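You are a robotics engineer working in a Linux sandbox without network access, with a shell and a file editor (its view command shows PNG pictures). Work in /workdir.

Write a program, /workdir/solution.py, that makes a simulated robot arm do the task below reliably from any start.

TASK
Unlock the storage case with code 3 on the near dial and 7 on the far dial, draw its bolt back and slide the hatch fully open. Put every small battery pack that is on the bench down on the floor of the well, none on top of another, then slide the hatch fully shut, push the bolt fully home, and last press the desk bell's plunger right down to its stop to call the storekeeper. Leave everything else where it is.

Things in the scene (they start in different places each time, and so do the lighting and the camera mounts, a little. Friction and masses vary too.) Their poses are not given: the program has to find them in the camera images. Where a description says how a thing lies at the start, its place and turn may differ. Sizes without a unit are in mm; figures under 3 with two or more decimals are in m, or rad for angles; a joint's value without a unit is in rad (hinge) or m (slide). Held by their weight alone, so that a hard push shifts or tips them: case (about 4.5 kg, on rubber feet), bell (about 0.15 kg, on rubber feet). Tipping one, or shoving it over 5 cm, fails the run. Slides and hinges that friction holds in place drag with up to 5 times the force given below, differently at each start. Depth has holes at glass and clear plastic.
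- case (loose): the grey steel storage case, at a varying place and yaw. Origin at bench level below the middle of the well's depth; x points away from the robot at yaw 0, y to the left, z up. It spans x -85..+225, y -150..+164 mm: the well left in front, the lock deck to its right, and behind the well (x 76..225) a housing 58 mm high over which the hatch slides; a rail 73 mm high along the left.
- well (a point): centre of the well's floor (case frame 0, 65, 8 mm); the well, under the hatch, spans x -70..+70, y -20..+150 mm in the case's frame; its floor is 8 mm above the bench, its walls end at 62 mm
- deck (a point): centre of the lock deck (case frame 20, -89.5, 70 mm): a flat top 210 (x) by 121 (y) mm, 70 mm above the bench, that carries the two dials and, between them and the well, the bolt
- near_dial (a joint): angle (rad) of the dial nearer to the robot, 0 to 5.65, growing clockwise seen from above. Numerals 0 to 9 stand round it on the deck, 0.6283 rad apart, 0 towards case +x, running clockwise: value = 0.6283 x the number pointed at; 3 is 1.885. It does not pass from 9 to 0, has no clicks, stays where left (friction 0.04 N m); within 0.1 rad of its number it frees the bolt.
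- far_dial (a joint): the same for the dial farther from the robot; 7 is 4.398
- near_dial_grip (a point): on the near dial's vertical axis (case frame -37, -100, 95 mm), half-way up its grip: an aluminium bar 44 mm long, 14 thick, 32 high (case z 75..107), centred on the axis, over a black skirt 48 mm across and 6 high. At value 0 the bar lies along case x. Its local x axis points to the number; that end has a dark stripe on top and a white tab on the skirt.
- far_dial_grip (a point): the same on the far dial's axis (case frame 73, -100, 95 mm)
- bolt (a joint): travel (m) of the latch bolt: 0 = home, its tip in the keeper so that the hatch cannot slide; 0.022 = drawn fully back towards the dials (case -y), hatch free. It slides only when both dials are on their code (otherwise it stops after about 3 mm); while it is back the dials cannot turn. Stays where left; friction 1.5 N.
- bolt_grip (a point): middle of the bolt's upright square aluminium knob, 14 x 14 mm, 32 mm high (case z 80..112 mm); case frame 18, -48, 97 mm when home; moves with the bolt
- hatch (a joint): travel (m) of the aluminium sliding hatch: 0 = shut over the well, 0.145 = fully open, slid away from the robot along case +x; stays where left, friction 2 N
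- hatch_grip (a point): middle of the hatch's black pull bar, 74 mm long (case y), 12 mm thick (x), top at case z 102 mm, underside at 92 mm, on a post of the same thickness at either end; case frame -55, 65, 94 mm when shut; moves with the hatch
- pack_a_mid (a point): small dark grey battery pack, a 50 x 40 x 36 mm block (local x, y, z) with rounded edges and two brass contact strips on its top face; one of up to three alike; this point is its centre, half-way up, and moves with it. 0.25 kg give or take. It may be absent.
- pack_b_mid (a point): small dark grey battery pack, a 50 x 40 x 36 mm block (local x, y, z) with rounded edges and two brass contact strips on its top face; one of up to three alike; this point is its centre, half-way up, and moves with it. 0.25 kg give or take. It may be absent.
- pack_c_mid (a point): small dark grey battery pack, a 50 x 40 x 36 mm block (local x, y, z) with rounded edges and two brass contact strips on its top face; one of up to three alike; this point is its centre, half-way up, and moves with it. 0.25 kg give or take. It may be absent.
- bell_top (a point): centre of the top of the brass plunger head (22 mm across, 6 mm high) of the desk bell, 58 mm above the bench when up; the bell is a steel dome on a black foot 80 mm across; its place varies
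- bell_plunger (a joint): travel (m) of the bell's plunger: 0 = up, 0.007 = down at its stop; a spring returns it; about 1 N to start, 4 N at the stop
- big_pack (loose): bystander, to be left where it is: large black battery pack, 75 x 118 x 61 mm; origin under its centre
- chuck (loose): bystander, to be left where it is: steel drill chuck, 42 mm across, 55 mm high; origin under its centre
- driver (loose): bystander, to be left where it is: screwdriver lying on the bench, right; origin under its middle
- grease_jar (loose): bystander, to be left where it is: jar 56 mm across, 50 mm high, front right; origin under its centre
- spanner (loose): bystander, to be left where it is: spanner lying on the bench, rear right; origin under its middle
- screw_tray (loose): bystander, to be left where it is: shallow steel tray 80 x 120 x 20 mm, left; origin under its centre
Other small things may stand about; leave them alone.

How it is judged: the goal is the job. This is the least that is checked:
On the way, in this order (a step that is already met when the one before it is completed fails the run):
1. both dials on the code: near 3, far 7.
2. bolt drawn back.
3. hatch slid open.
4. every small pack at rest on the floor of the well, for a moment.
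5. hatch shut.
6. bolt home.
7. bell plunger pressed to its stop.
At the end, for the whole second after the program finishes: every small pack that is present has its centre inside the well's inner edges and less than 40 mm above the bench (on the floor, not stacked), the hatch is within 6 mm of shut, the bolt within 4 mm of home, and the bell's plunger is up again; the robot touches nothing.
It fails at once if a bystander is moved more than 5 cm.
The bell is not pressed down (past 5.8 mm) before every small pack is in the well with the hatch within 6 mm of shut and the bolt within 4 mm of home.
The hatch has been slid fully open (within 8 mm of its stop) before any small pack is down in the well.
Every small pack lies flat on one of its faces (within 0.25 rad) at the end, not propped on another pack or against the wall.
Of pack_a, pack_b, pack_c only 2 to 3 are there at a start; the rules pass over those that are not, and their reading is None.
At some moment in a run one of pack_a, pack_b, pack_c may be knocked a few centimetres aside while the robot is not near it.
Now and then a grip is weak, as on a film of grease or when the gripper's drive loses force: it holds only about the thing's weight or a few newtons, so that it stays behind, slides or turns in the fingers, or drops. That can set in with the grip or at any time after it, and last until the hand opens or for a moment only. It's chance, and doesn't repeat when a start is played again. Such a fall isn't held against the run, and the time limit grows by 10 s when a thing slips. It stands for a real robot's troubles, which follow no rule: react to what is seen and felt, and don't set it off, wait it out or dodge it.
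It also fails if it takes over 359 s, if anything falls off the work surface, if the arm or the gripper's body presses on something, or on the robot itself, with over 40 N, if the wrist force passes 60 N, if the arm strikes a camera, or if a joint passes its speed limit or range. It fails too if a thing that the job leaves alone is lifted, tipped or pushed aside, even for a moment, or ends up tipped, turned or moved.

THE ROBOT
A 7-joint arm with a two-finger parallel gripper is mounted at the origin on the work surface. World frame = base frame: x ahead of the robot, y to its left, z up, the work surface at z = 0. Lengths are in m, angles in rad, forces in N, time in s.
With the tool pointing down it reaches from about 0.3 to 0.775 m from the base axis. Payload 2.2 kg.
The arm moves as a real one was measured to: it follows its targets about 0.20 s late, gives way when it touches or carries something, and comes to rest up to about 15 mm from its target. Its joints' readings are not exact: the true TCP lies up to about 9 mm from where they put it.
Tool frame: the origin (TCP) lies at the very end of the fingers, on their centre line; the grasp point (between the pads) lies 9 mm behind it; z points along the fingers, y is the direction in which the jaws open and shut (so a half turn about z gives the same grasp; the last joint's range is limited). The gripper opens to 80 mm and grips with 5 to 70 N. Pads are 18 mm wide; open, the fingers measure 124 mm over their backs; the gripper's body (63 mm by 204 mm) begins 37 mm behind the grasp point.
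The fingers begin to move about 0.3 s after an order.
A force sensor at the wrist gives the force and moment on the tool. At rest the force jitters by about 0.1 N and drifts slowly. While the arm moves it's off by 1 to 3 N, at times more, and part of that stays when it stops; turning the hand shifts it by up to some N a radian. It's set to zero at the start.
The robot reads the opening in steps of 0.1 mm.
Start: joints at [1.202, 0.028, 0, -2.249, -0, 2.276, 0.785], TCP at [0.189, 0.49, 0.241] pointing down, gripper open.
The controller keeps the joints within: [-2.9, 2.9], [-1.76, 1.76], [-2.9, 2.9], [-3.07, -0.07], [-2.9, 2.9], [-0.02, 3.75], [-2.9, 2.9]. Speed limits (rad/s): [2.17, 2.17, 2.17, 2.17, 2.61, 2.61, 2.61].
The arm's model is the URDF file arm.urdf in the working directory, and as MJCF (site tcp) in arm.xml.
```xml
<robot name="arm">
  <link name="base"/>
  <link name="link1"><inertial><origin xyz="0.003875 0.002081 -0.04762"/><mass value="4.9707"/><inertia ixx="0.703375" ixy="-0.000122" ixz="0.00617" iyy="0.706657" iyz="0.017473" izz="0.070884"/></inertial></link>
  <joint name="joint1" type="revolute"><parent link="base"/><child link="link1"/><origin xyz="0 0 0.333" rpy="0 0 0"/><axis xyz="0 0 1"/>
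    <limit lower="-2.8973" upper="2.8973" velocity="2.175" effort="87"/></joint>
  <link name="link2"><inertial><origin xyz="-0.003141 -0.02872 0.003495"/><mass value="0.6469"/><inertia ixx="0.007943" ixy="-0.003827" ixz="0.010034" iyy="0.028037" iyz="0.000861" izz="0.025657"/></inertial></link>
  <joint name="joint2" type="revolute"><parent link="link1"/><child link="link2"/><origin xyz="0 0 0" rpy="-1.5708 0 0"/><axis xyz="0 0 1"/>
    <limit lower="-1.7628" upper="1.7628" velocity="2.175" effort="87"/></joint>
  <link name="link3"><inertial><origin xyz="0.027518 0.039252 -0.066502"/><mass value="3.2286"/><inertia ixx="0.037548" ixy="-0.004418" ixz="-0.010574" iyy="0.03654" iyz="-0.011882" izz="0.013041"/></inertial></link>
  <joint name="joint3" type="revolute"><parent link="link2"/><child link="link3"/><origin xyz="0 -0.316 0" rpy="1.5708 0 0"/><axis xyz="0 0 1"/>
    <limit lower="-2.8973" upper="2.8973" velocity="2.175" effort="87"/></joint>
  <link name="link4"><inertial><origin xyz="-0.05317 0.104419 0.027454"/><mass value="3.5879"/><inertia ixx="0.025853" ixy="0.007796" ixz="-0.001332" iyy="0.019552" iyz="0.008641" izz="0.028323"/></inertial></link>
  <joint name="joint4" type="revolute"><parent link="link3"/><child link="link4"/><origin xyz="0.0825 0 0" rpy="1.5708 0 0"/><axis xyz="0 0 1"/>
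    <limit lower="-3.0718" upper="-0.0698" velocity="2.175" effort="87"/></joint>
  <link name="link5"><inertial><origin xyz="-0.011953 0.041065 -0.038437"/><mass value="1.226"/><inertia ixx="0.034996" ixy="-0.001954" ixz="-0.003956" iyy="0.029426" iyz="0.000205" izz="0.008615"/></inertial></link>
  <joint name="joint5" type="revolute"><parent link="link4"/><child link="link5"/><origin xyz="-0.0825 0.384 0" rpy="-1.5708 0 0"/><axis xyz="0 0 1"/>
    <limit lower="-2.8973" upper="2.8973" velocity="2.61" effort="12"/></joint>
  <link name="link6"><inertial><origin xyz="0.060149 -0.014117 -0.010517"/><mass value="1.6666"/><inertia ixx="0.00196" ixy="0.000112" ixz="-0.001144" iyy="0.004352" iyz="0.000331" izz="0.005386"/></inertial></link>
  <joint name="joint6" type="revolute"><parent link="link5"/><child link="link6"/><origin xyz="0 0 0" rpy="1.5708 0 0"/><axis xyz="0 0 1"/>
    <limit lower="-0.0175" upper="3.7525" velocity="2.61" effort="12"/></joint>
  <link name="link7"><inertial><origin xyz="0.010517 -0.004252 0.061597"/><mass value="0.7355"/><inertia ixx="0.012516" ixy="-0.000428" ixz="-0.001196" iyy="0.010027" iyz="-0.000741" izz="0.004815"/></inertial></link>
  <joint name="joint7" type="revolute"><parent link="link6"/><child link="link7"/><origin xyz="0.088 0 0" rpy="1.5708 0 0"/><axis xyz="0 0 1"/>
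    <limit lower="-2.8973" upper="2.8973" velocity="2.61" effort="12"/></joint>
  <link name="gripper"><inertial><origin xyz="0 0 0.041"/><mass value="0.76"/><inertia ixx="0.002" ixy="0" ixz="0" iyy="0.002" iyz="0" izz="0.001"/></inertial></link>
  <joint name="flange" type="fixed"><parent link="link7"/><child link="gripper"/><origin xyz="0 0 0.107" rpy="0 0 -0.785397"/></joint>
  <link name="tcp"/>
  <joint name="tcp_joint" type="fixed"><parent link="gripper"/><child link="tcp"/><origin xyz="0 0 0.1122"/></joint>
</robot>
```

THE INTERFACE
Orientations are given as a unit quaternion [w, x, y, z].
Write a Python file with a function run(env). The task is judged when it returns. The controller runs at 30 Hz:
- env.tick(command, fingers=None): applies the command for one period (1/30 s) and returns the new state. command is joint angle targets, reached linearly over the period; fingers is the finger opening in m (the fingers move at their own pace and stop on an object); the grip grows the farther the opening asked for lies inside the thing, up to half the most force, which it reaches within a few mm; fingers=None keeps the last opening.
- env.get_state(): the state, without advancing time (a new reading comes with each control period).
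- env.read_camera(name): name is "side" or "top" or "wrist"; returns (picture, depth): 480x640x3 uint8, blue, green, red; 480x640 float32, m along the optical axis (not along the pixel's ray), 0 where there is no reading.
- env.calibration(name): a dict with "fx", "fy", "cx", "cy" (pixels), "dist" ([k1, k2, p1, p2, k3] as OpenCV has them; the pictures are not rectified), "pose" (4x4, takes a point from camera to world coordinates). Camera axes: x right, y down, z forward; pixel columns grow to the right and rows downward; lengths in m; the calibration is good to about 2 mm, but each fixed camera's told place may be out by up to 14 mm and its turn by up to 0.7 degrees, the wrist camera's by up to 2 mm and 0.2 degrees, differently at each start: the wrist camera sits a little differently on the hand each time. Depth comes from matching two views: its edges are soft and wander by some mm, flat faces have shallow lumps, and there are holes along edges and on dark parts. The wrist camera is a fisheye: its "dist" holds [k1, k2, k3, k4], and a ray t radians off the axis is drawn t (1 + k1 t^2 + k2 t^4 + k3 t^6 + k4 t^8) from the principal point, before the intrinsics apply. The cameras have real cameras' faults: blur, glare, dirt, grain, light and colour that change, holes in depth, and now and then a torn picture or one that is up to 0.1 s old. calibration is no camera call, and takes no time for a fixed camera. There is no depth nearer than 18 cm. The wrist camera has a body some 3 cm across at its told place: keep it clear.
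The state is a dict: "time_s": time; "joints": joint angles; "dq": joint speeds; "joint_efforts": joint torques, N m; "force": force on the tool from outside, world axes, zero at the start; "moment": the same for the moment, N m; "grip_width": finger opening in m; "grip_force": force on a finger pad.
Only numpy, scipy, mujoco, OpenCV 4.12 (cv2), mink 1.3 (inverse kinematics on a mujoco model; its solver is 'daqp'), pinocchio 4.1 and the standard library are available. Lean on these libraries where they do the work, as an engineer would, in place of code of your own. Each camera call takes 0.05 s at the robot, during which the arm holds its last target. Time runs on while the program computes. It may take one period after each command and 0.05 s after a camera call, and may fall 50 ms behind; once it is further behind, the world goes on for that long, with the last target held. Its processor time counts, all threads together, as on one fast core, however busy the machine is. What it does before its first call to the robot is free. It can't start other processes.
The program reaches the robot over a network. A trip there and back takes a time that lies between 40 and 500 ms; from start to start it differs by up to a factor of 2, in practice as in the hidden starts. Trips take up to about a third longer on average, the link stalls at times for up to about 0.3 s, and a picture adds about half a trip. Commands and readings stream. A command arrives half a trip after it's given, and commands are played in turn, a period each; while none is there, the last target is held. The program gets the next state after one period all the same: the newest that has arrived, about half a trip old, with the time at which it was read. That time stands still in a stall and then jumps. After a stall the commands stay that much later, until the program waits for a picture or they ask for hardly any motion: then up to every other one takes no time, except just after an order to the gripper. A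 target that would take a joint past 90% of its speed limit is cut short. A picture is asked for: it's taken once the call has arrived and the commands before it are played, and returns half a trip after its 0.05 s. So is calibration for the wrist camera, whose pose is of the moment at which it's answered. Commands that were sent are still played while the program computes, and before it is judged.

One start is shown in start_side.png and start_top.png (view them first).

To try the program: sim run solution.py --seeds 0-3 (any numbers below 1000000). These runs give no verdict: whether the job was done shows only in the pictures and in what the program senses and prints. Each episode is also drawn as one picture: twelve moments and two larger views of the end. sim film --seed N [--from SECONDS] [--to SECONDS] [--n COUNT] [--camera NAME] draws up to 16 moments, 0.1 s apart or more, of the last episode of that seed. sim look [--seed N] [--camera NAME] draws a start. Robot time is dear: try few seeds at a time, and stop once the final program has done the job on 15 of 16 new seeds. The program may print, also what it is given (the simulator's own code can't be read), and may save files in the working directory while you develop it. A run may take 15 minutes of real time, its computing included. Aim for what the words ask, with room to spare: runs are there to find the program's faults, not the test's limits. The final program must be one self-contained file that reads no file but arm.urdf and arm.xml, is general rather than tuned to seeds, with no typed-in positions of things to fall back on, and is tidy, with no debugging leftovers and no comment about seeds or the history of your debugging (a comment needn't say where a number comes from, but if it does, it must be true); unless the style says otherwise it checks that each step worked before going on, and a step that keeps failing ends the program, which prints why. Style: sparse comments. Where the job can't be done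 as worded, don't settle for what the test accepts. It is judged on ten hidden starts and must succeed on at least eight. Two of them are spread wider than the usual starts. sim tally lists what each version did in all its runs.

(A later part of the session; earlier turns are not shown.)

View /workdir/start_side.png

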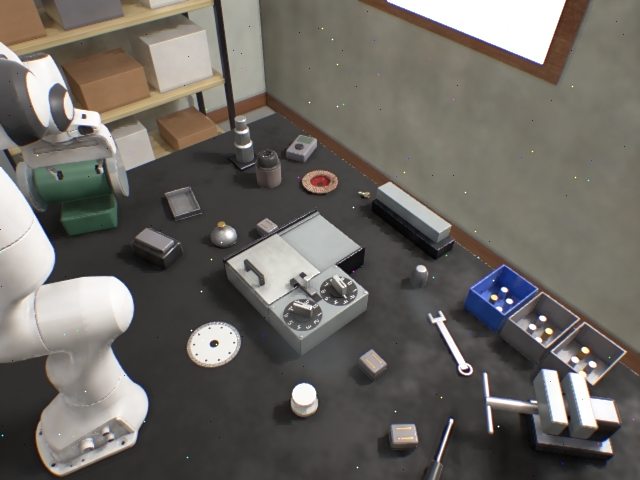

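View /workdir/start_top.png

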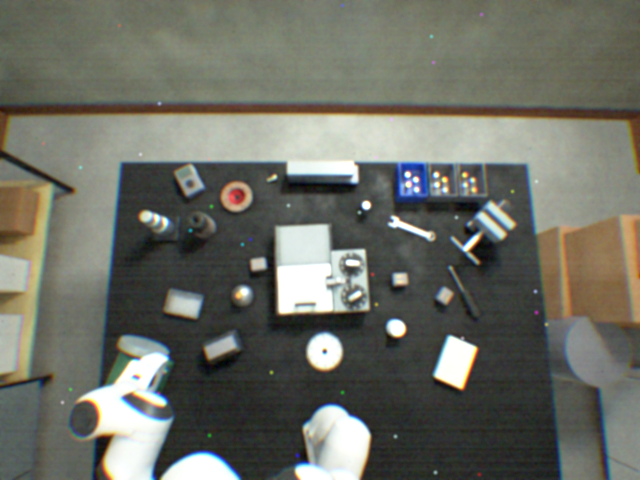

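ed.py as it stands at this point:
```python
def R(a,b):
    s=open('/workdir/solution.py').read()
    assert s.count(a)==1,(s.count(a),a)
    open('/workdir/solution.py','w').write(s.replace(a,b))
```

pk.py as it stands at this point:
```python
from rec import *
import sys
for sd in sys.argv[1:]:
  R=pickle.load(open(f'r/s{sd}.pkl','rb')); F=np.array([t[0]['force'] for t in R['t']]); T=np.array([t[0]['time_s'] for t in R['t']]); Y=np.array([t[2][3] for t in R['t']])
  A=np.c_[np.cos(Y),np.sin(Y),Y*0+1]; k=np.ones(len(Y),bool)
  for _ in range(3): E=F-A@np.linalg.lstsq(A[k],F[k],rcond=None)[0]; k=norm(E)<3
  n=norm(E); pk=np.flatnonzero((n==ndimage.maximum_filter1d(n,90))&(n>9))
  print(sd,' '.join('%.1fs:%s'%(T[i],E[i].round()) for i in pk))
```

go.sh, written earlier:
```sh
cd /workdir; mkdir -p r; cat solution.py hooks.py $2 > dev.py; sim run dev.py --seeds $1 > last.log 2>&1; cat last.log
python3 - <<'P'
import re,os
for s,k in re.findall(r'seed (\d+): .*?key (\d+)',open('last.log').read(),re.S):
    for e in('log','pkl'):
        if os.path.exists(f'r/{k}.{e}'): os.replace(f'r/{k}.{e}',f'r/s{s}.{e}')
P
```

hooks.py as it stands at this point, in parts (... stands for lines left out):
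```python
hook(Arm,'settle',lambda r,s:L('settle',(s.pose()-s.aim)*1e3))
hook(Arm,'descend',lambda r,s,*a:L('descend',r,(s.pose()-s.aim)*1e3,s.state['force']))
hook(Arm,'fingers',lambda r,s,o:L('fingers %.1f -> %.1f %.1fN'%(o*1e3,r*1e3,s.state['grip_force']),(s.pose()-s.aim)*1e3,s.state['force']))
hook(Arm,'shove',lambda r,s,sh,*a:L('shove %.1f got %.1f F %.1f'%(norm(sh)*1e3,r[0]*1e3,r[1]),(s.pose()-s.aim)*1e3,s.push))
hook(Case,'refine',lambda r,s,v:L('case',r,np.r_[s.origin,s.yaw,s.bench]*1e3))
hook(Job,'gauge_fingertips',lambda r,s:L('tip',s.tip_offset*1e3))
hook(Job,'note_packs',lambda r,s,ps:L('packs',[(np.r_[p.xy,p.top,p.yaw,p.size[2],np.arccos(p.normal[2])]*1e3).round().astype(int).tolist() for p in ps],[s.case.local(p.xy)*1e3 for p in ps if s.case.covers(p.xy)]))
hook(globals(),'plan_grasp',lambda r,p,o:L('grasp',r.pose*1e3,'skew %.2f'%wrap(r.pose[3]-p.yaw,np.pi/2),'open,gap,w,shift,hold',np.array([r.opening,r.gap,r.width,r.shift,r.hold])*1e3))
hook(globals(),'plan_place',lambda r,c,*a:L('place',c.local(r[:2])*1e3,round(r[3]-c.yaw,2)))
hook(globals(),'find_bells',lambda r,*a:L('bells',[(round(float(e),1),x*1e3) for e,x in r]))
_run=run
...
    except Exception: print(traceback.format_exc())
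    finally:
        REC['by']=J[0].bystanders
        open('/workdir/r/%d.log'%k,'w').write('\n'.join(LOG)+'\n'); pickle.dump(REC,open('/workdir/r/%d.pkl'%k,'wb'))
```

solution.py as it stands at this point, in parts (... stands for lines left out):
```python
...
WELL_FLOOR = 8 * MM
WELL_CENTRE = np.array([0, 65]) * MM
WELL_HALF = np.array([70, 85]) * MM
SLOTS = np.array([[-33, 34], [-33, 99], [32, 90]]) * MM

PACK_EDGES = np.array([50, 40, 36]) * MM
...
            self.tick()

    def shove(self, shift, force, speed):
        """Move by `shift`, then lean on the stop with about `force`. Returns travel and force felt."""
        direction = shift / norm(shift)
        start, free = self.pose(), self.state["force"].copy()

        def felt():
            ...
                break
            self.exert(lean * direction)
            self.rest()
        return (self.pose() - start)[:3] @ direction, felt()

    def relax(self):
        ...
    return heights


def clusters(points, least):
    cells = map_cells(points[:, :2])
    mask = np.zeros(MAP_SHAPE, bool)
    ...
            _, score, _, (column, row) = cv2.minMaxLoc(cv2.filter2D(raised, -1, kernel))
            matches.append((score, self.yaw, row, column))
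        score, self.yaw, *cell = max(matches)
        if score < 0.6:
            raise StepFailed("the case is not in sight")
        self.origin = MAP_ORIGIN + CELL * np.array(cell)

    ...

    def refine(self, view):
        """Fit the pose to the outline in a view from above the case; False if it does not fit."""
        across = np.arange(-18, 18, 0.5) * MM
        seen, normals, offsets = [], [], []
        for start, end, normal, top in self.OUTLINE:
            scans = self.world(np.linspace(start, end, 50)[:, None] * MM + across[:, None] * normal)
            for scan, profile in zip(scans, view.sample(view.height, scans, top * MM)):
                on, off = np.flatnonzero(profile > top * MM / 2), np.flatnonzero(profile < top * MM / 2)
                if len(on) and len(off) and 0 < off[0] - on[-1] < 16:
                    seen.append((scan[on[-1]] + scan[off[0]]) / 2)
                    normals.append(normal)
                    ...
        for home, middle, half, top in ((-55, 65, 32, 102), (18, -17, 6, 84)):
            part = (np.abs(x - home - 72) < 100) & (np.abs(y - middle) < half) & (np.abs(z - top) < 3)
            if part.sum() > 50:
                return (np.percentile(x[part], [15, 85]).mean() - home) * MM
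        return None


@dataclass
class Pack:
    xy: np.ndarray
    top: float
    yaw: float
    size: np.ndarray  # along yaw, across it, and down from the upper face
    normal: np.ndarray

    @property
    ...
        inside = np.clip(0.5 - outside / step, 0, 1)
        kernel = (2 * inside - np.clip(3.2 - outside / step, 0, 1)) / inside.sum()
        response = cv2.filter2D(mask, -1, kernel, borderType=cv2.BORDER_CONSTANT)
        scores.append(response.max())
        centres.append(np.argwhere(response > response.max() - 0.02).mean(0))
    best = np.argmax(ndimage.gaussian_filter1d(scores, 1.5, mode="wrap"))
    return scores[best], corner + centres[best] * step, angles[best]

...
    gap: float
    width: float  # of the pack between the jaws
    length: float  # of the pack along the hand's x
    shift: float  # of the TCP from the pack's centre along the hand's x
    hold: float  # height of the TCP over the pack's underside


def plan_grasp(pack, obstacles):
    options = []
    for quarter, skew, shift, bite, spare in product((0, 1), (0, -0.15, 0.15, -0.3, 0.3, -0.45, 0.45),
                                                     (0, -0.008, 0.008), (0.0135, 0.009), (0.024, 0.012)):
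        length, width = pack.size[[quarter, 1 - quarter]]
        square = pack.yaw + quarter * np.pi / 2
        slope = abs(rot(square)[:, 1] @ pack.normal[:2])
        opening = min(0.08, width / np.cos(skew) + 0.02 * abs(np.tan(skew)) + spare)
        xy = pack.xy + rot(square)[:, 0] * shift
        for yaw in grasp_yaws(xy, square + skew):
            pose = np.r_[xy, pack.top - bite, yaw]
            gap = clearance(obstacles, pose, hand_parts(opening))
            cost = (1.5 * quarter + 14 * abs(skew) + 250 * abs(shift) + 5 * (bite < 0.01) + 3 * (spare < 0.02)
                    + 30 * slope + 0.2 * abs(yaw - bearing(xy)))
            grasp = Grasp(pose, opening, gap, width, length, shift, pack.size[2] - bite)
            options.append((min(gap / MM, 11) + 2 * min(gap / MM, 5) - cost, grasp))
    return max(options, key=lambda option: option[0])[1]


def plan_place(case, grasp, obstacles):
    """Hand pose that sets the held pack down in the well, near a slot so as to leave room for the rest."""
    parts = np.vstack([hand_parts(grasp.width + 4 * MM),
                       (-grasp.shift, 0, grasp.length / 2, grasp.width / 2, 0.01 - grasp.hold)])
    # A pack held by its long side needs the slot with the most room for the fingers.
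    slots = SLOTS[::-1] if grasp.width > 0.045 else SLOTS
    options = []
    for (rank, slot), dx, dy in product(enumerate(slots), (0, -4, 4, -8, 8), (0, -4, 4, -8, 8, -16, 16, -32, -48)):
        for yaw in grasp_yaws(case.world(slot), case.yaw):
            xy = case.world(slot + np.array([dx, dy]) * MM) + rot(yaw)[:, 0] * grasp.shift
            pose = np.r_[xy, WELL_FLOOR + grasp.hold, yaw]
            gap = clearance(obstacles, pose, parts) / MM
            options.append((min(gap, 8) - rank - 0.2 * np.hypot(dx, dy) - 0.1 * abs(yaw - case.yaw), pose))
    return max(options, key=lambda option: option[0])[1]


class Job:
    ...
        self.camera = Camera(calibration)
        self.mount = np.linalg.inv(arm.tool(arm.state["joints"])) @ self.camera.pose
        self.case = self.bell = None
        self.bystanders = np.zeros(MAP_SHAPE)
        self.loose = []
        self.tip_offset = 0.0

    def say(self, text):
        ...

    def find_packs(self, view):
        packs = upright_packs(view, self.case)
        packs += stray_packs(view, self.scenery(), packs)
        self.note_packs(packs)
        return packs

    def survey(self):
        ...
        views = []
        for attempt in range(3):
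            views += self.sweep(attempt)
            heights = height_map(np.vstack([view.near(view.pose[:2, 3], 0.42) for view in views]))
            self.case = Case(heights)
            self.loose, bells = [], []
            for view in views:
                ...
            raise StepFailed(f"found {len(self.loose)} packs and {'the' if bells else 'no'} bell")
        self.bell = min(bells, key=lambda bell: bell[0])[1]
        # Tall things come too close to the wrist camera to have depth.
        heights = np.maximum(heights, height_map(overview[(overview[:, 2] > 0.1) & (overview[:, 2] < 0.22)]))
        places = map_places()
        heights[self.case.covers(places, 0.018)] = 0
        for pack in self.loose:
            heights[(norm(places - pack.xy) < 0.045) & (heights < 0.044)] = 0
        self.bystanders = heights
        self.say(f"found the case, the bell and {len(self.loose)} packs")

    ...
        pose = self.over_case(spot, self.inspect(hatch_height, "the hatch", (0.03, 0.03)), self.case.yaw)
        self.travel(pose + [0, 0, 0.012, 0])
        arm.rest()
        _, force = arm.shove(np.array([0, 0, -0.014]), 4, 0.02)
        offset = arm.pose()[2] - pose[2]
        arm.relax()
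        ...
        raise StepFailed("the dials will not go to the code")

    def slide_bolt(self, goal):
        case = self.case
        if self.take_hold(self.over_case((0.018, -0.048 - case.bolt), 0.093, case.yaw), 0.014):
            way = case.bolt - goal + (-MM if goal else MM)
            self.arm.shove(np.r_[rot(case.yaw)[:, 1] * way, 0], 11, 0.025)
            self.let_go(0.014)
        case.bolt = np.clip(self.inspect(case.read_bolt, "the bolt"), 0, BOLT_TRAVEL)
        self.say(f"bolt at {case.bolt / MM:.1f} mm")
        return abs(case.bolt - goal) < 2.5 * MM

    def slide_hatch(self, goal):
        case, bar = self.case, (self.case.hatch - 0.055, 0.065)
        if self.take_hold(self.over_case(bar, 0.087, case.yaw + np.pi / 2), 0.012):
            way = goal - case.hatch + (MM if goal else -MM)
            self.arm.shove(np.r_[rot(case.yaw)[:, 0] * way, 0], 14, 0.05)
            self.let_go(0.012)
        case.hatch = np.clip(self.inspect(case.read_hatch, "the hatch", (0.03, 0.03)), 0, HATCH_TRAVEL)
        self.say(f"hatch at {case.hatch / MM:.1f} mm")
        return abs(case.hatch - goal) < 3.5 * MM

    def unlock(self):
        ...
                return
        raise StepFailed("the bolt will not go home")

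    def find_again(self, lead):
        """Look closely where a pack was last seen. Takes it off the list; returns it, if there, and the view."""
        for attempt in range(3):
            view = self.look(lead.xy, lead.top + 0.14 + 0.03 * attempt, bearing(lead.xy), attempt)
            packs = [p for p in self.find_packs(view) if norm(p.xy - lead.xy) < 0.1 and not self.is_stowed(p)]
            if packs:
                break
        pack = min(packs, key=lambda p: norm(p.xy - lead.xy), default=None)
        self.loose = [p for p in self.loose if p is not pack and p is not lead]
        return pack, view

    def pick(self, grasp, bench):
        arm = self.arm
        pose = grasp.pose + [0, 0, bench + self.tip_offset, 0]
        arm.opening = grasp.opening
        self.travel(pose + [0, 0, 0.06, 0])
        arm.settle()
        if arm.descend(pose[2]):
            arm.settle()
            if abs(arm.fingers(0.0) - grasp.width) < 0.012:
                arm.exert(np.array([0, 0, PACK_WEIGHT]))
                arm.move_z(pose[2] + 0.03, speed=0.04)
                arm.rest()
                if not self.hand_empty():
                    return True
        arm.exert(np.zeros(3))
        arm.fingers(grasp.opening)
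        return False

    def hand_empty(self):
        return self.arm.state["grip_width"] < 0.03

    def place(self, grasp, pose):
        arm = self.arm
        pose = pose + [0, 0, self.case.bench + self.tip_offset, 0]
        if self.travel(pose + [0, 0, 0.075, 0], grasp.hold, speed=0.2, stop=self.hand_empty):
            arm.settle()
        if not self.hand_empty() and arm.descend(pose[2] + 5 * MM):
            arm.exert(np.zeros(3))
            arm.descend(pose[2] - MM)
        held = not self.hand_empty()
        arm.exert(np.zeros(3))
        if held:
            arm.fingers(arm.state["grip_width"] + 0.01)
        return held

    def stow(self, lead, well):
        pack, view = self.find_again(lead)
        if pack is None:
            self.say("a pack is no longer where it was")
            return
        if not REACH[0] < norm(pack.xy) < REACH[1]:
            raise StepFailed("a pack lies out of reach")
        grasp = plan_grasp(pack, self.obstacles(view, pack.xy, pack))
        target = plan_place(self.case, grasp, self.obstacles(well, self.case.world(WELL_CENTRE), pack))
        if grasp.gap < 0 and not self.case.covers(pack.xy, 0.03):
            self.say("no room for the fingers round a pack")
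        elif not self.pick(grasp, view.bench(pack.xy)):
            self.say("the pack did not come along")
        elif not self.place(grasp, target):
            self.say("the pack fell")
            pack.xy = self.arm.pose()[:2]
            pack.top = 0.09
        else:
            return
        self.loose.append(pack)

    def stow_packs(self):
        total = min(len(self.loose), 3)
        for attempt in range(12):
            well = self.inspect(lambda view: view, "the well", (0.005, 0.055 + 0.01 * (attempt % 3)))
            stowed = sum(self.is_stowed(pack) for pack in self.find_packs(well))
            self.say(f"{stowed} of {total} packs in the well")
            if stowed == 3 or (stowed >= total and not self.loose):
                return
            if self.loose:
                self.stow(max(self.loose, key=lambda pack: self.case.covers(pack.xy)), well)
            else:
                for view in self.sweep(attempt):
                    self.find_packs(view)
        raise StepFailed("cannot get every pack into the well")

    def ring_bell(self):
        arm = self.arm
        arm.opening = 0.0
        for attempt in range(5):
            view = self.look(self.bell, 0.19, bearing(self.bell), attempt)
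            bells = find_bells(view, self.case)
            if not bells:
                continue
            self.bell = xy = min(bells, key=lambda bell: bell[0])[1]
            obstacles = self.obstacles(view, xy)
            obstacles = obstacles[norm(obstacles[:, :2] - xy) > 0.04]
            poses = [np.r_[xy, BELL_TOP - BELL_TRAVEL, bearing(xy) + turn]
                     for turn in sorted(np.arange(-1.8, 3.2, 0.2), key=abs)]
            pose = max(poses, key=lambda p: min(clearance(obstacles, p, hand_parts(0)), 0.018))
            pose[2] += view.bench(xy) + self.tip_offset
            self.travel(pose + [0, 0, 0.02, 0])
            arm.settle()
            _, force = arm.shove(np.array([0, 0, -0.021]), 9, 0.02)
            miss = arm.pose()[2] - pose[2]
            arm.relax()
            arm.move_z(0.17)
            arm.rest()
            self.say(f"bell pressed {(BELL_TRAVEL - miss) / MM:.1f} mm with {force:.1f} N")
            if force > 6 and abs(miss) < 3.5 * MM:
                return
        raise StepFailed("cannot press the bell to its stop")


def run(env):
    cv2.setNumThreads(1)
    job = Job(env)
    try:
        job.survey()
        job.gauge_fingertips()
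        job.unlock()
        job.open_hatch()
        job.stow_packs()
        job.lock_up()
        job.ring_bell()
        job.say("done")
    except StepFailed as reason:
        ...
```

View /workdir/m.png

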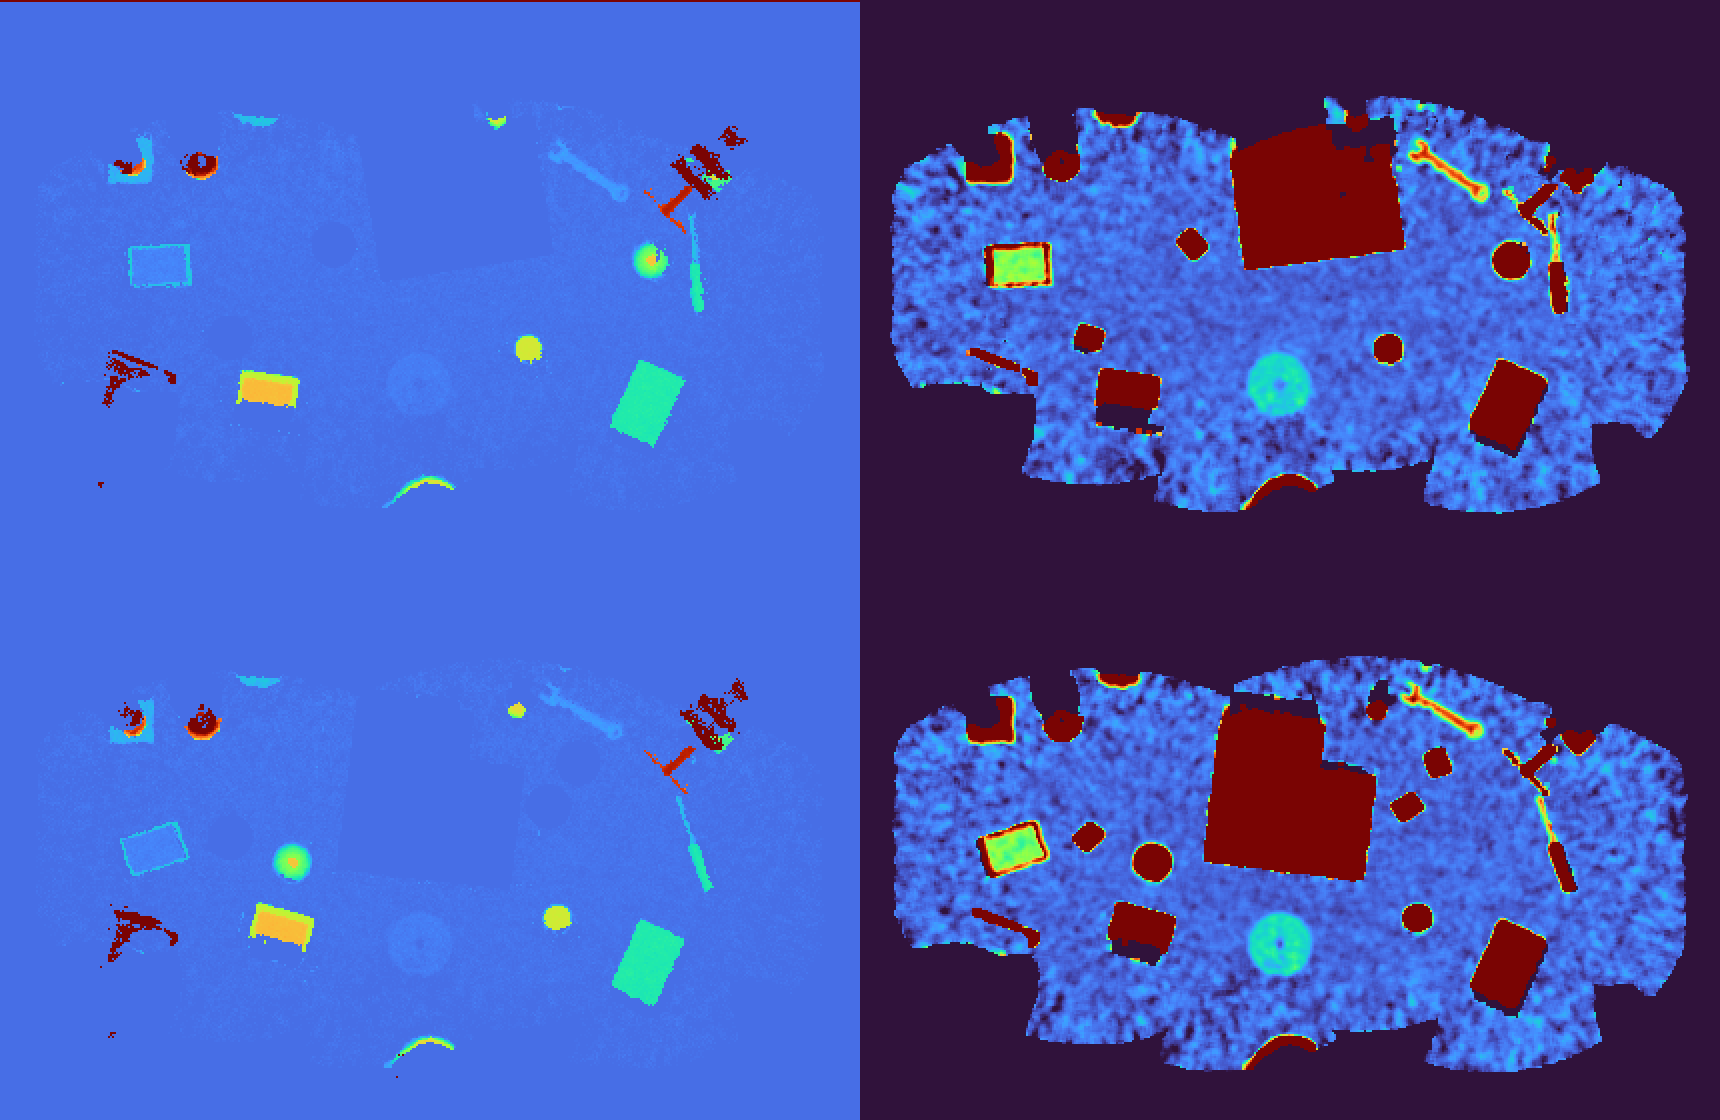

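```bash
cd /workdir; python3 - <<'E'
from ed import R
R('''        scores.append(response.max())
        centres.append(np.argwhere(response > response.max() - 0.02).mean(0))
''','''        peaks = ndimage.label(response > response.max() - 0.02)[0]
        scores.append(response.max())
        centres.append(np.argwhere(peaks == peaks.flat[response.argmax()]).mean(0))
''')
R('''def clusters(points, least):''','''def mean_height_map(points):
    """Smooth enough to show sheet metal on the bench; NaN where nothing was seen."""
    total, count = np.zeros((2, *MAP_SHAPE))
    np.add.at(total, map_cells(points[:, :2]), points[:, 2])
    np.add.at(count, map_cells(points[:, :2]), 1)
    count = ndimage.uniform_filter(count, 7)
    return ndimage.uniform_filter(total, 7) / np.where(count > 0.1, count, np.nan)


def clusters(points, least):''')
R("if score < 0.6:\n","if score < 0.5:\n")
R("np.arange(-18, 18, 0.5)","np.arange(-24, 24, 0.5)")
R('''                on, off = np.flatnonzero(profile > top * MM / 2), np.flatnonzero(profile < top * MM / 2)
                if len(on) and len(off) and 0 < off[0] - on[-1] < 16:''','''                on, off = np.flatnonzero(profile > top * MM / 2), np.flatnonzero(profile < top * MM / 2)
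                if len(on) and len(off) and 0 < off[0] - on[-1] < 20:''')
R('''    shift: float  # of the TCP from the pack's centre along the hand's x
    hold: float  # height of the TCP over the pack's underside
''','''    hold: float  # height of the TCP over the pack's underside
    square: bool  # centred on two upright faces, so that the pack will not swing
''')
R('''        square = pack.yaw + quarter * np.pi / 2
        slope = abs(rot(square)[:, 1] @ pack.normal[:2])''','''        aligned = pack.yaw + quarter * np.pi / 2
        slope = abs(rot(aligned)[:, 1] @ pack.normal[:2])''')
R("pack.xy + rot(square)[:, 0]","pack.xy + rot(aligned)[:, 0]")
R("xy, square + skew","xy, aligned + skew")
R('''            cost = (1.5 * quarter + 14 * abs(skew) + 250 * abs(shift) + 5 * (bite < 0.01) + 3 * (spare < 0.02)
                    + 30 * slope + 0.2 * abs(yaw - bearing(xy)))
            grasp = Grasp(pose, opening, gap, width, length, shift, pack.size[2] - bite)
''','''            cost = (1.5 * quarter + 3 * bool(skew) + 8 * abs(skew) + 7 * bool(shift) + 3 * (bite < 0.01)
                    + 2.5 * (spare < 0.02) + 30 * slope + 0.2 * abs(yaw - bearing(xy)))
            grasp = Grasp(pose, opening, gap, width, length, pack.size[2] - bite, pack.flat and not (skew or shift))
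''')
R('''    """Hand pose that sets the held pack down in the well, near a slot so as to leave room for the rest."""
    parts = np.vstack([hand_parts(grasp.width + 4 * MM),
                       (-grasp.shift, 0, grasp.length / 2, grasp.width / 2, 0.01 - grasp.hold)])
    # A pack held by its long side needs the slot with the most room for the fingers.
    slots = SLOTS[::-1] if grasp.width > 0.045 else SLOTS
    options = []
    for (rank, slot), dx, dy in product(enumerate(slots), (0, -4, 4, -8, 8), (0, -4, 4, -8, 8, -16, 16, -32, -48)):
        for yaw in grasp_yaws(case.world(slot), case.yaw):
            xy = case.world(slot + np.array([dx, dy]) * MM) + rot(yaw)[:, 0] * grasp.shift
            pose = np.r_[xy, WELL_FLOOR + grasp.hold, yaw]
            gap = clearance(obstacles, pose, parts) / MM
            options.append((min(gap, 8) - rank - 0.2 * np.hypot(dx, dy) - 0.1 * abs(yaw - case.yaw), pose))
    return max(options, key=lambda option: option[0])[1]
''','''    """Hand pose, and its gap, that sets a held pack down in the well near a slot, leaving room for the rest."""
    parts = np.vstack([hand_parts(width + 4 * MM), (0, 0, length / 2, width / 2, 0.01 - hold)])
    # A pack held by its ends needs the slot with the most room for the fingers.
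    slots = SLOTS[::-1] if width > 0.045 else SLOTS
    options = []
    for spot in np.array(list(product(range(-41, 42, 4), range(26, 108, 4)))) * MM:
        cost = (np.arange(len(slots)) + 0.15 * np.minimum(norm(slots - spot) / MM, 25)).min()
        for yaw in grasp_yaws(case.world(spot), case.yaw):
            pose = np.r_[case.world(spot), WELL_FLOOR + hold, yaw]
            gap = clearance(obstacles, pose, parts)
            options.append((min(gap / MM, 8) - cost - 0.1 * abs(yaw - case.yaw), pose, gap))
    return max(options, key=lambda option: option[0])[1:]
''')
R("def plan_place(case, grasp, obstacles):","def plan_place(case, obstacles, length, width, hold):")
R("[[-33, 34], [-33, 99], [32, 90]]","[[-33, 34], [-33, 98], [31, 90]]")
R('''        self.bystanders = np.zeros(MAP_SHAPE)
''','''        self.bystanders = np.zeros(MAP_SHAPE)
        self.bare = np.zeros(MAP_SHAPE, bool)
''')
R('''            heights = height_map(np.vstack([view.near(view.pose[:2, 3], 0.42) for view in views]))
''','''            points = np.vstack([view.near(view.pose[:2, 3], 0.42) for view in views])
            heights = height_map(points)
''')
R('''        heights = np.maximum(heights, height_map(overview[''','''        overview = np.vstack([overview, View(top, top.pose, *self.env.read_camera("top")).points])
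        heights = np.maximum(heights, height_map(overview[''')
R('''        for pack in self.loose:
            heights[(norm(places - pack.xy) < 0.045) & (heights < 0.044)] = 0
''','''        self.bare = mean_height_map(points) < 1.6 * MM
        for pack in self.loose:
            under = (norm(places - pack.xy) < 0.045) & (heights < 0.044)
            heights[under], self.bare[ndimage.binary_dilation(under, iterations=4)] = 0, True
''')
R('''        packs += stray_packs(view, self.scenery(), packs)
''','''        packs += stray_packs(view, self.scenery(), packs)
        packs = [p for p in packs if not self.case.in_well(p.xy) or norm(p.xy - view.pose[:2, 3]) < 0.12]
''')
R('''        case = self.case
        if self.take_hold(self.over_case((0.018, -0.048 - case.bolt), 0.093, case.yaw), 0.014):
            way = case.bolt - goal + (-MM if goal else MM)
            self.arm.shove(np.r_[rot(case.yaw)[:, 1] * way, 0], 11, 0.025)
            self.let_go(0.014)
        case.bolt = np.clip(self.inspect(case.read_bolt, "the bolt"), 0, BOLT_TRAVEL)
        self.say(f"bolt at {case.bolt / MM:.1f} mm")
        return abs(case.bolt - goal) < 2.5 * MM
''','''        case, force = self.case, 0
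        if self.take_hold(self.over_case((0.018, -0.048 - case.bolt), 0.093, case.yaw), 0.014):
            way = case.bolt - goal + (-MM if goal else MM)
            force = self.arm.shove(np.r_[rot(case.yaw)[:, 1] * way, 0], 11, 0.025)
            self.let_go(0.014)
        case.bolt = np.clip(self.inspect(case.read_bolt, "the bolt", (0.03, -0.048 - goal)), 0, BOLT_TRAVEL)
        self.say(f"bolt at {case.bolt / MM:.1f} mm after {force:.1f} N")
        return abs(case.bolt - goal) < 2.5 * MM and force > 7
''')
R('''        case, bar = self.case, (self.case.hatch - 0.055, 0.065)
        if self.take_hold(self.over_case(bar, 0.087,''','''        case, force = self.case, 0
        if self.take_hold(self.over_case((case.hatch - 0.055, 0.065), 0.087,''')
R("            self.arm.shove(np.r_[rot(case.yaw)[:, 0]","            force = self.arm.shove(np.r_[rot(case.yaw)[:, 0]")
R('''{case.hatch / MM:.1f} mm")
        return abs(case.hatch - goal) < 3.5 * MM''','''{case.hatch / MM:.1f} mm after {force:.1f} N")
        return abs(case.hatch - goal) < 4 * MM and force > 9''')
R("Returns travel and force felt.","Returns the force felt.")
R('''        start, free = self.pose(), self.state["force"].copy()''','''        free = self.state["force"].copy()''')
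R("return (self.pose() - start)[:3] @ direction, felt()","return felt()")
R("_, force = arm.shove(np.array([0, 0, -0.014]), 4, 0.02)","force = arm.shove(np.array([0, 0, -0.012]), 4, 0.015)")
R("_, force = arm.shove(np.array([0, 0, -0.021])","force = arm.shove(np.array([0, 0, -0.021])")
s=open('solution.py').read()
a=s.index("    def find_again"); b=s.index("    def ring_bell")
s=s[:a]+'''    def find_again(self, lead):
        """Look closely where a pack was last seen. Takes it off the list; returns it, if there, and the view."""
        for attempt in range(3):
            view = self.look(lead.xy, lead.top + 0.14 + 0.03 * attempt, bearing(lead.xy), attempt)
            packs = [p for p in self.find_packs(view)
                     if norm(p.xy - lead.xy) < 0.1 and self.is_stowed(p) == self.is_stowed(lead)]
            if packs:
                break
        pack = min(packs, key=lambda p: norm(p.xy - lead.xy), default=None)
        self.loose = [p for p in self.loose if p is not pack and p is not lead]
        return pack, view

    def hand_empty(self):
        return self.arm.state["grip_width"] < 0.03

    def pick(self, grasp, bench):
        arm = self.arm
        pose = grasp.pose + [0, 0, bench + self.tip_offset, 0]
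        arm.opening = grasp.opening
        self.travel(pose + [0, 0, 0.06, 0])
        arm.settle()
        if arm.descend(pose[2], 0.06 if grasp.gap > 5 * MM else 0.03):
            arm.settle()
            if abs(arm.fingers(0.0) - grasp.width) < 0.016:
                arm.exert(np.array([0, 0, PACK_WEIGHT]))
                arm.move_z(pose[2] + 0.03, speed=0.04)
                arm.rest()
                if not self.hand_empty():
                    return True
        arm.exert(np.zeros(3))
        arm.fingers(grasp.opening)
        return False

    def set_down(self, pose, hold, speed):
        """Carry the pack to `pose` and let go there; False if it fell or was stopped well above."""
        arm = self.arm
        pose = pose + [0, 0, self.case.bench + self.tip_offset, 0]
        if self.travel(pose + [0, 0, 0.075, 0], hold + 0.008, speed=0.2, stop=self.hand_empty):
            arm.settle()
        if not self.hand_empty() and arm.descend(pose[2] + 5 * MM, speed):
            arm.exert(np.zeros(3))
            arm.descend(pose[2] + MM)
        if not self.hand_empty() and arm.pose()[2] > pose[2] + 0.022:
            return False
        arm.exert(np.zeros(3))
        if self.hand_empty():
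            return False
        arm.fingers(arm.state["grip_width"] + 0.01)
        return True

    def park(self, grasp):
        """Set the held pack down on bare bench, where it can be gripped squarely."""
        places, taken = map_places(), ~self.bare
        for pack in self.loose:
            taken |= norm(places - pack.xy) < 0.035
        room = np.minimum(ndimage.distance_transform_edt(~taken) * CELL,
                          ndimage.distance_transform_edt(self.scenery() < 0.064) * CELL - 0.04)
        merit = np.minimum(room, 0.08) - 0.05 * norm(places - self.arm.aim[:2])
        merit[(np.abs(norm(places) - 0.54) > 0.15) | (places[..., 0] < 0.25)] = -1
        xy = places.reshape(-1, 2)[merit.argmax()]
        self.set_down(np.r_[xy, grasp.hold, np.clip(self.arm.aim[3], *yaw_limits(xy))], grasp.hold, 0.03)
        self.arm.exert(np.zeros(3))
        self.arm.fingers(0.08)

    def stow(self, lead, well):
        """One try at taking a pack to the well; the next look into the well tells how it went."""
        pack, view = self.find_again(lead)
        if pack is None:
            self.say("a pack is not where it was expected")
            return
        if not REACH[0] < norm(pack.xy) < REACH[1]:
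            raise StepFailed("a pack lies out of reach")
        grasp = plan_grasp(pack, self.obstacles(view, pack.xy, pack))
        in_well = self.obstacles(well, self.case.world(WELL_CENTRE), pack)
        target, _ = plan_place(self.case, in_well, grasp.length, grasp.width, grasp.hold)
        if grasp.gap < 0 and not self.case.covers(pack.xy, 0.03):
            self.say("no room for the fingers round a pack")
        elif not self.pick(grasp, view.bench(pack.xy)):
            self.say("the pack did not come along")
        else:
            square = grasp.square and abs(self.arm.state["grip_width"] - grasp.width) < 2.5 * MM
            if square and self.set_down(target, grasp.hold, 0.045):
                return
            if self.hand_empty():
                self.say("the pack fell")
            else:
                self.say("setting the pack down for a better grip")
                self.park(grasp)
            pack.xy = self.arm.pose()[:2]
            pack.top = 0.11 if self.case.covers(pack.xy, 0.04) else 0.045
        self.loose.append(pack)

    def next_pack(self, well, stowed):
        """A pack astray on the case, else one that blocks the well, else one from the bench."""
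        astray = [pack for pack in self.loose if self.case.covers(pack.xy)]
        if astray:
            return astray[-1]
        off_slot = [norm(SLOTS - self.case.local(pack.xy)).min() for pack in stowed]
        if max(off_slot, default=0) > 0.01:
            obstacles = self.obstacles(well, self.case.world(WELL_CENTRE))
            if plan_place(self.case, obstacles, *PACK_EDGES[:2], 0.0225)[1] < MM:
                return stowed[np.argmax(off_slot)]
        return self.loose[0]

    def stow_packs(self):
        total = min(len(self.loose), 3)
        for attempt in range(14):
            well = self.inspect(lambda view: view, "the well", (0.005, 0.055 + 0.01 * (attempt % 3)))
            stowed = [pack for pack in self.find_packs(well) if self.is_stowed(pack)]
            count = max(len(stowed), self.case.count_by_area(well))
            self.say(f"{count} of {total} packs in the well")
            if count >= 3 or (count >= total and not self.loose):
                return
            if self.loose:
                self.stow(self.next_pack(well, stowed), well)
            else:
                for view in self.sweep(attempt):
                    self.find_packs(view)
        raise StepFailed("cannot get every pack into the well")

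'''+s[b:]
open('solution.py','w').write(s)
R('''                return (np.percentile(x[part], [15, 85]).mean() - home) * MM
        return None
''','''                return (np.percentile(x[part], [15, 85]).mean() - home) * MM
        return None

    def count_by_area(self, view):
        """How many face-up packs lie level on the well's floor, even if they touch."""
        grid = np.dstack(np.mgrid[-66:67:2, -16:147:2]) * MM
        top = WELL_FLOOR + PACK_EDGES[2]
        level = np.abs(view.sample(view.height, self.world(grid), top) - top) < 3 * MM
        level = ndimage.binary_opening(ndimage.binary_closing(level, np.ones((3, 3))), np.ones((8, 8)))
        return int(level.sum() * (2 * MM) ** 2 / np.prod(PACK_EDGES[:2] - 4 * MM) + 0.2)
''')
h=open('hooks.py').read()
h=h.replace("'shove %.1f got %.1f F %.1f'%(norm(sh)*1e3,r[0]*1e3,r[1])","'shove %.1f F %.1f'%(norm(sh)*1e3,r)")
h=h.replace("c.local(r[:2])*1e3,round(r[3]-c.yaw,2)","c.local(r[0][:2])*1e3,round(r[0][3]-c.yaw,2),round(r[1]*1e3,1)").replace("r.shift","r.square*.001").replace('shift,hold','square,hold')
h=h.replace("pickle.dump(REC","REC['v']=[(a,b,p,cv2.imencode('.jpg',i,[1,97])[1],cv2.imencode('.png',np.clip(d*1e4+.5,0,65000).astype('u2'))[1],c) for a,b,p,i,d,c in REC['v']]; pickle.dump(REC")
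h=h.replace("_run=run","hook(Case,'count_by_area',lambda r,*a:L('area',r))\n_run=run")
open('hooks.py','w').write(h)
h=open('rec.py').read().replace("        v=View(","        if d.dtype=='u1': pic=cv2.imdecode(pic,1); d=cv2.imdecode(d,-1).astype('f4')/1e4\n        v=View(");open('rec.py','w').write(h)
E
time bash go.sh 4-11; python3 pk.py 4 5 6 7 8 9 10 11
```

```text
seed 4: ran (212.73 s, 4.87 s of it while the program computed)
  peaks (forces smoothed over 0.04 s; joint_speed as a share of its limit): {'wrist_N': 17.35, 'joint_speed': 0.63}
  printed:
    key 3382994
      10.0 s  found the case, the bell and 3 packs
      21.1 s  dials read near 4.92, far 3.74
      46.2 s  dials read near 3.01, far 6.99
      60.6 s  bolt at 22.0 mm after 11.0 N
      75.6 s  hatch at 143.9 mm after 10.8 N
      77.3 s  0 of 3 packs in the well
     100.6 s  1 of 3 packs in the well
     122.4 s  2 of 3 packs in the well
     134.7 s  setting the pack down for a better grip
     148.5 s  2 of 3 packs in the well
     172.1 s  3 of 3 packs in the well
     188.2 s  hatch at 2.3 mm after 14.3 N
     201.9 s  bolt at 0.2 mm after 11.1 N
     211.0 s  bell pressed 7.4 mm with 10.1 N
     211.0 s  done
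seed 5: ran (162.17 s, 2.42 s of it while the program computed)
  peaks (forces smoothed over 0.04 s; joint_speed as a share of its limit): {'wrist_N': 15.52, 'joint_speed': 0.63}
  printed:
    key 3497099
       9.7 s  found the case, the bell and 2 packs
      20.9 s  dials read near 6.75, far 5.11
      44.5 s  dials read near 3.00, far 7.00
      57.5 s  bolt at 22.0 mm after 10.8 N
      73.0 s  hatch at 143.8 mm after 13.5 N
      74.5 s  0 of 2 packs in the well
      96.5 s  1 of 2 packs in the well
     122.0 s  2 of 2 packs in the well
     136.9 s  hatch at 0.9 mm after 13.3 N
     151.4 s  bolt at 0.8 mm after 9.2 N
     160.6 s  bell pressed 7.4 mm with 10.6 N
     160.6 s  done
seed 6: ran (184.36 s, 2.62 s of it while the program computed)
  peaks (forces smoothed over 0.04 s; joint_speed as a share of its limit): {'wrist_N': 16.23, 'joint_speed': 0.63}
  printed:
    key 3733390
      11.4 s  found the case, the bell and 2 packs
      25.0 s  dials read near 7.00, far 3.87
      53.1 s  dials read near 3.02, far 7.00
      67.3 s  bolt at 22.0 mm after 10.3 N
      83.6 s  hatch at 143.7 mm after 11.0 N
      85.5 s  0 of 2 packs in the well
     112.7 s  1 of 2 packs in the well
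     140.4 s  2 of 2 packs in the well
     156.2 s  hatch at 1.5 mm after 15.0 N
     171.7 s  bolt at 0.6 mm after 11.8 N
     182.7 s  bell pressed 7.0 mm with 10.7 N
     182.7 s  done
seed 7: ran (209.28 s, 3.97 s of it while the program computed)
  peaks (forces smoothed over 0.04 s; joint_speed as a share of its limit): {'wrist_N': 15.01, 'joint_speed': 0.63}
  printed:
    key 3303878
       9.5 s  found the case, the bell and 3 packs
      21.0 s  dials read near 4.62, far 2.05
      46.0 s  dials read near 2.99, far 6.98
      57.9 s  bolt at 22.0 mm after 10.8 N
      73.6 s  hatch at 144.0 mm after 13.1 N
      75.1 s  0 of 3 packs in the well
      88.6 s  the pack did not come along
      92.4 s  0 of 3 packs in the well
     120.9 s  1 of 3 packs in the well
     148.4 s  2 of 3 packs in the well
     169.9 s  3 of 3 packs in the well
     185.8 s  hatch at 1.7 mm after 14.6 N
     197.7 s  bolt at 0.8 mm after 10.9 N
     207.6 s  bell pressed 7.5 mm with 9.5 N
     207.6 s  done
seed 8: ran (187.97 s, 2.43 s of it while the program computed)
  peaks (forces smoothed over 0.04 s; joint_speed as a share of its limit): {'wrist_N': 13.44, 'joint_speed': 0.63}
  printed:
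    key 3715327
       9.9 s  found the case, the bell and 2 packs
      21.1 s  dials read near 5.41, far 1.97
      48.0 s  dials read near 3.01, far 7.01
      61.6 s  bolt at 22.0 mm after 10.1 N
      76.9 s  hatch at 143.8 mm after 7.5 N
      88.5 s  hatch at 143.0 mm after 13.9 N
      90.1 s  0 of 2 packs in the well
     113.2 s  1 of 2 packs in the well
     139.7 s  2 of 2 packs in the well
     154.1 s  hatch at 16.7 mm after 13.4 N
     164.9 s  hatch at 15.2 mm after 14.1 N
     175.5 s  hatch at 15.9 mm after 14.0 N
     186.3 s  hatch at 15.9 mm after 13.7 N
     186.3 s  giving up: the hatch will not shut
seed 9: ran (171.67 s, 2.93 s of it while the program computed)
  peaks (forces smoothed over 0.04 s; joint_speed as a share of its limit): {'wrist_N': 16.97, 'joint_speed': 0.63}
  printed:
    key 3551873
      10.0 s  found the case, the bell and 2 packs
      21.3 s  dials read near 7.46, far 5.26
      47.0 s  dials read near 2.98, far 6.99
      60.9 s  bolt at 22.0 mm after 10.7 N
      76.0 s  hatch at 144.0 mm after 11.4 N
      77.6 s  0 of 2 packs in the well
     101.0 s  1 of 2 packs in the well
     129.0 s  2 of 2 packs in the well
     146.6 s  hatch at 2.5 mm after 11.2 N
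     159.6 s  bolt at 0.5 mm after 10.4 N
     170.1 s  bell pressed 7.4 mm with 10.5 N
     170.1 s  done
seed 10: ran (173.18 s, 2.57 s of it while the program computed)
  peaks (forces smoothed over 0.04 s; joint_speed as a share of its limit): {'wrist_N': 13.64, 'joint_speed': 0.62}
  printed:
    key 3771699
      10.3 s  found the case, the bell and 2 packs
      21.8 s  dials read near 7.71, far 3.80
      49.1 s  dials read near 3.00, far 7.01
      61.8 s  bolt at 22.0 mm after 10.2 N
      78.7 s  hatch at 143.7 mm after 13.4 N
      80.4 s  0 of 2 packs in the well
     105.5 s  1 of 2 packs in the well
     129.9 s  2 of 2 packs in the well
     146.5 s  hatch at 1.6 mm after 14.7 N
     161.2 s  bolt at 0.0 mm after 11.1 N
     171.6 s  bell pressed 7.4 mm with 9.8 N
     171.6 s  done
seed 11: ran (206.63 s, 3.25 s of it while the program computed)
  peaks (forces smoothed over 0.04 s; joint_speed as a share of its limit): {'wrist_N': 15.72, 'joint_speed': 0.63}
  printed:
    key 3423555
      10.9 s  found the case, the bell and 3 packs
      22.6 s  dials read near 6.08, far 3.20
      50.4 s  dials read near 2.99, far 7.01
      66.1 s  bolt at 22.0 mm after 9.1 N
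      82.0 s  hatch at 143.6 mm after 12.6 N
      83.9 s  0 of 3 packs in the well
     109.0 s  1 of 3 packs in the well
     135.5 s  2 of 3 packs in the well
     162.1 s  3 of 3 packs in the well
     178.8 s  hatch at 1.2 mm after 13.2 N
     194.6 s  bolt at 0.2 mm after 10.9 N
     205.0 s  bell pressed 7.4 mm with 9.1 N
     205.0 s  done
seed 4 drawn, picture: /workdir/pics/film_57_4.png
seed 5 drawn, picture: /workdir/pics/film_57_5.png
seed 6 drawn, picture: /workdir/pics/film_57_6.png
seed 7 drawn, picture: /workdir/pics/film_57_7.png
seed 8 drawn, picture: /workdir/pics/film_57_8.png
seed 9 drawn, picture: /workdir/pics/film_57_9.png
seed 10 drawn, picture: /workdir/pics/film_57_10.png
seed 11 drawn, picture: /workdir/pics/film_57_11.png
8 run
4 29.0s:[-9.  4.  8.] 37.9s:[-7. -5.  4.] 41.0s:[-6.  1.  7.] 54.7s:[ 0. 16.  1.] 56.5s:[ 0. 12.  1.] 65.6s:[-8.  0.  7.] 70.9s:[-17.   1.   3.] 96.4s:[-7. -1. 18.] 141.8s:[-9. -5. 21.] 179.7s:[ 9. -2. -0.] 183.9s:[13. -2. -2.] 195.9s:[ -1. -13.  -1.] 197.8s:[ -1. -11.  -1.] 208.8s:[-4.  2. 11.]
5 26.8s:[-15.  -5.  16.] 30.1s:[-9.  4.  9.] 39.1s:[-9. -2.  8.] 51.5s:[ 1. 11. -1.] 53.5s:[ 1. 11. -1.] 68.4s:[-15.   1.  -1.] 92.4s:[-4. -1.  9.] 117.8s:[-6. -2. 17.] 127.3s:[-12.   2.   6.] 131.5s:[11.  1. -6.] 142.8s:[ 1. 13. -1.] 158.4s:[-1.  1. 12.]
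6 35.0s:[-8.  7.  7.] 44.3s:[-11.  10.   7.] 63.0s:[ 1. 10. -1.] 72.8s:[-9.  1.  5.] 77.6s:[-16.   1.   3.] 108.2s:[-4.  0.  8.] 151.7s:[15. -0. -4.] 165.4s:[-0. -9. -1.] 167.5s:[ -0. -11.  -1.] 180.4s:[-3. -1. 13.]
7 17.6s:[-3. -1.  9.] 28.4s:[-9.  1.  9.] 53.9s:[ 1. 10. -1.] 63.4s:[13. -3. -9.] 65.2s:[-9.  1. -0.] 69.1s:[-15.   1.   1.] 177.4s:[ 9. -2. -1.] 181.1s:[16. -2. -4.] 193.9s:[ -0. -10.  -1.] 205.4s:[-3. -2. 12.]
8 27.2s:[2. 9. 2.] 29.0s:[-9.  3.  9.] 57.4s:[-0. 10. -0.] 66.6s:[-9. -2.  8.] 69.3s:[-10.  -1.   0.] 72.8s:[-13.  -1.  -1.] 84.2s:[-13.  -1.  -1.] 109.0s:[-5.  0. 12.] 147.3s:[10.  1. -1.] 159.1s:[-9. -2.  9.] 169.9s:[-9. -2.  9.] 180.6s:[-9. -2.  8.]
9 27.7s:[-9.  1. 12.] 31.4s:[-9.  5.  8.] 41.2s:[-7.  0.  7.] 55.4s:[ 0. 11. -1.] 65.8s:[-9. -1.  7.] 68.2s:[-9. -1. -0.] 71.6s:[-17.  -1.   1.] 96.8s:[-5. -0. 10.] 124.8s:[-5. -0. 12.] 137.0s:[ 9.  1. -1.] 152.0s:[-2. 11.  1.] 154.3s:[-0. -9.  0.] 167.9s:[-1. -1. 13.]
10 28.4s:[-15.   3.  16.] 30.0s:[-9.  1.  9.] 57.3s:[ 1. 12. -1.] 74.3s:[-13.   2.  -2.] 101.3s:[-4. -1. 12.] 142.3s:[13. -1. -1.] 155.1s:[ -0. -13.  -0.] 157.0s:[ -0. -11.  -1.] 169.3s:[-2. -1. 13.]
11 31.6s:[-8.  4.  7.] 43.0s:[-8.  2.  7.] 60.6s:[ 2. 13. -0.] 76.0s:[-16.   2.   5.] 173.0s:[12. -3. -5.] 190.0s:[ -1. -12.  -1.] 202.9s:[-4.  2. 11.]

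real	8m19.621s
user	0m0.054s
sys	0m0.032s
```

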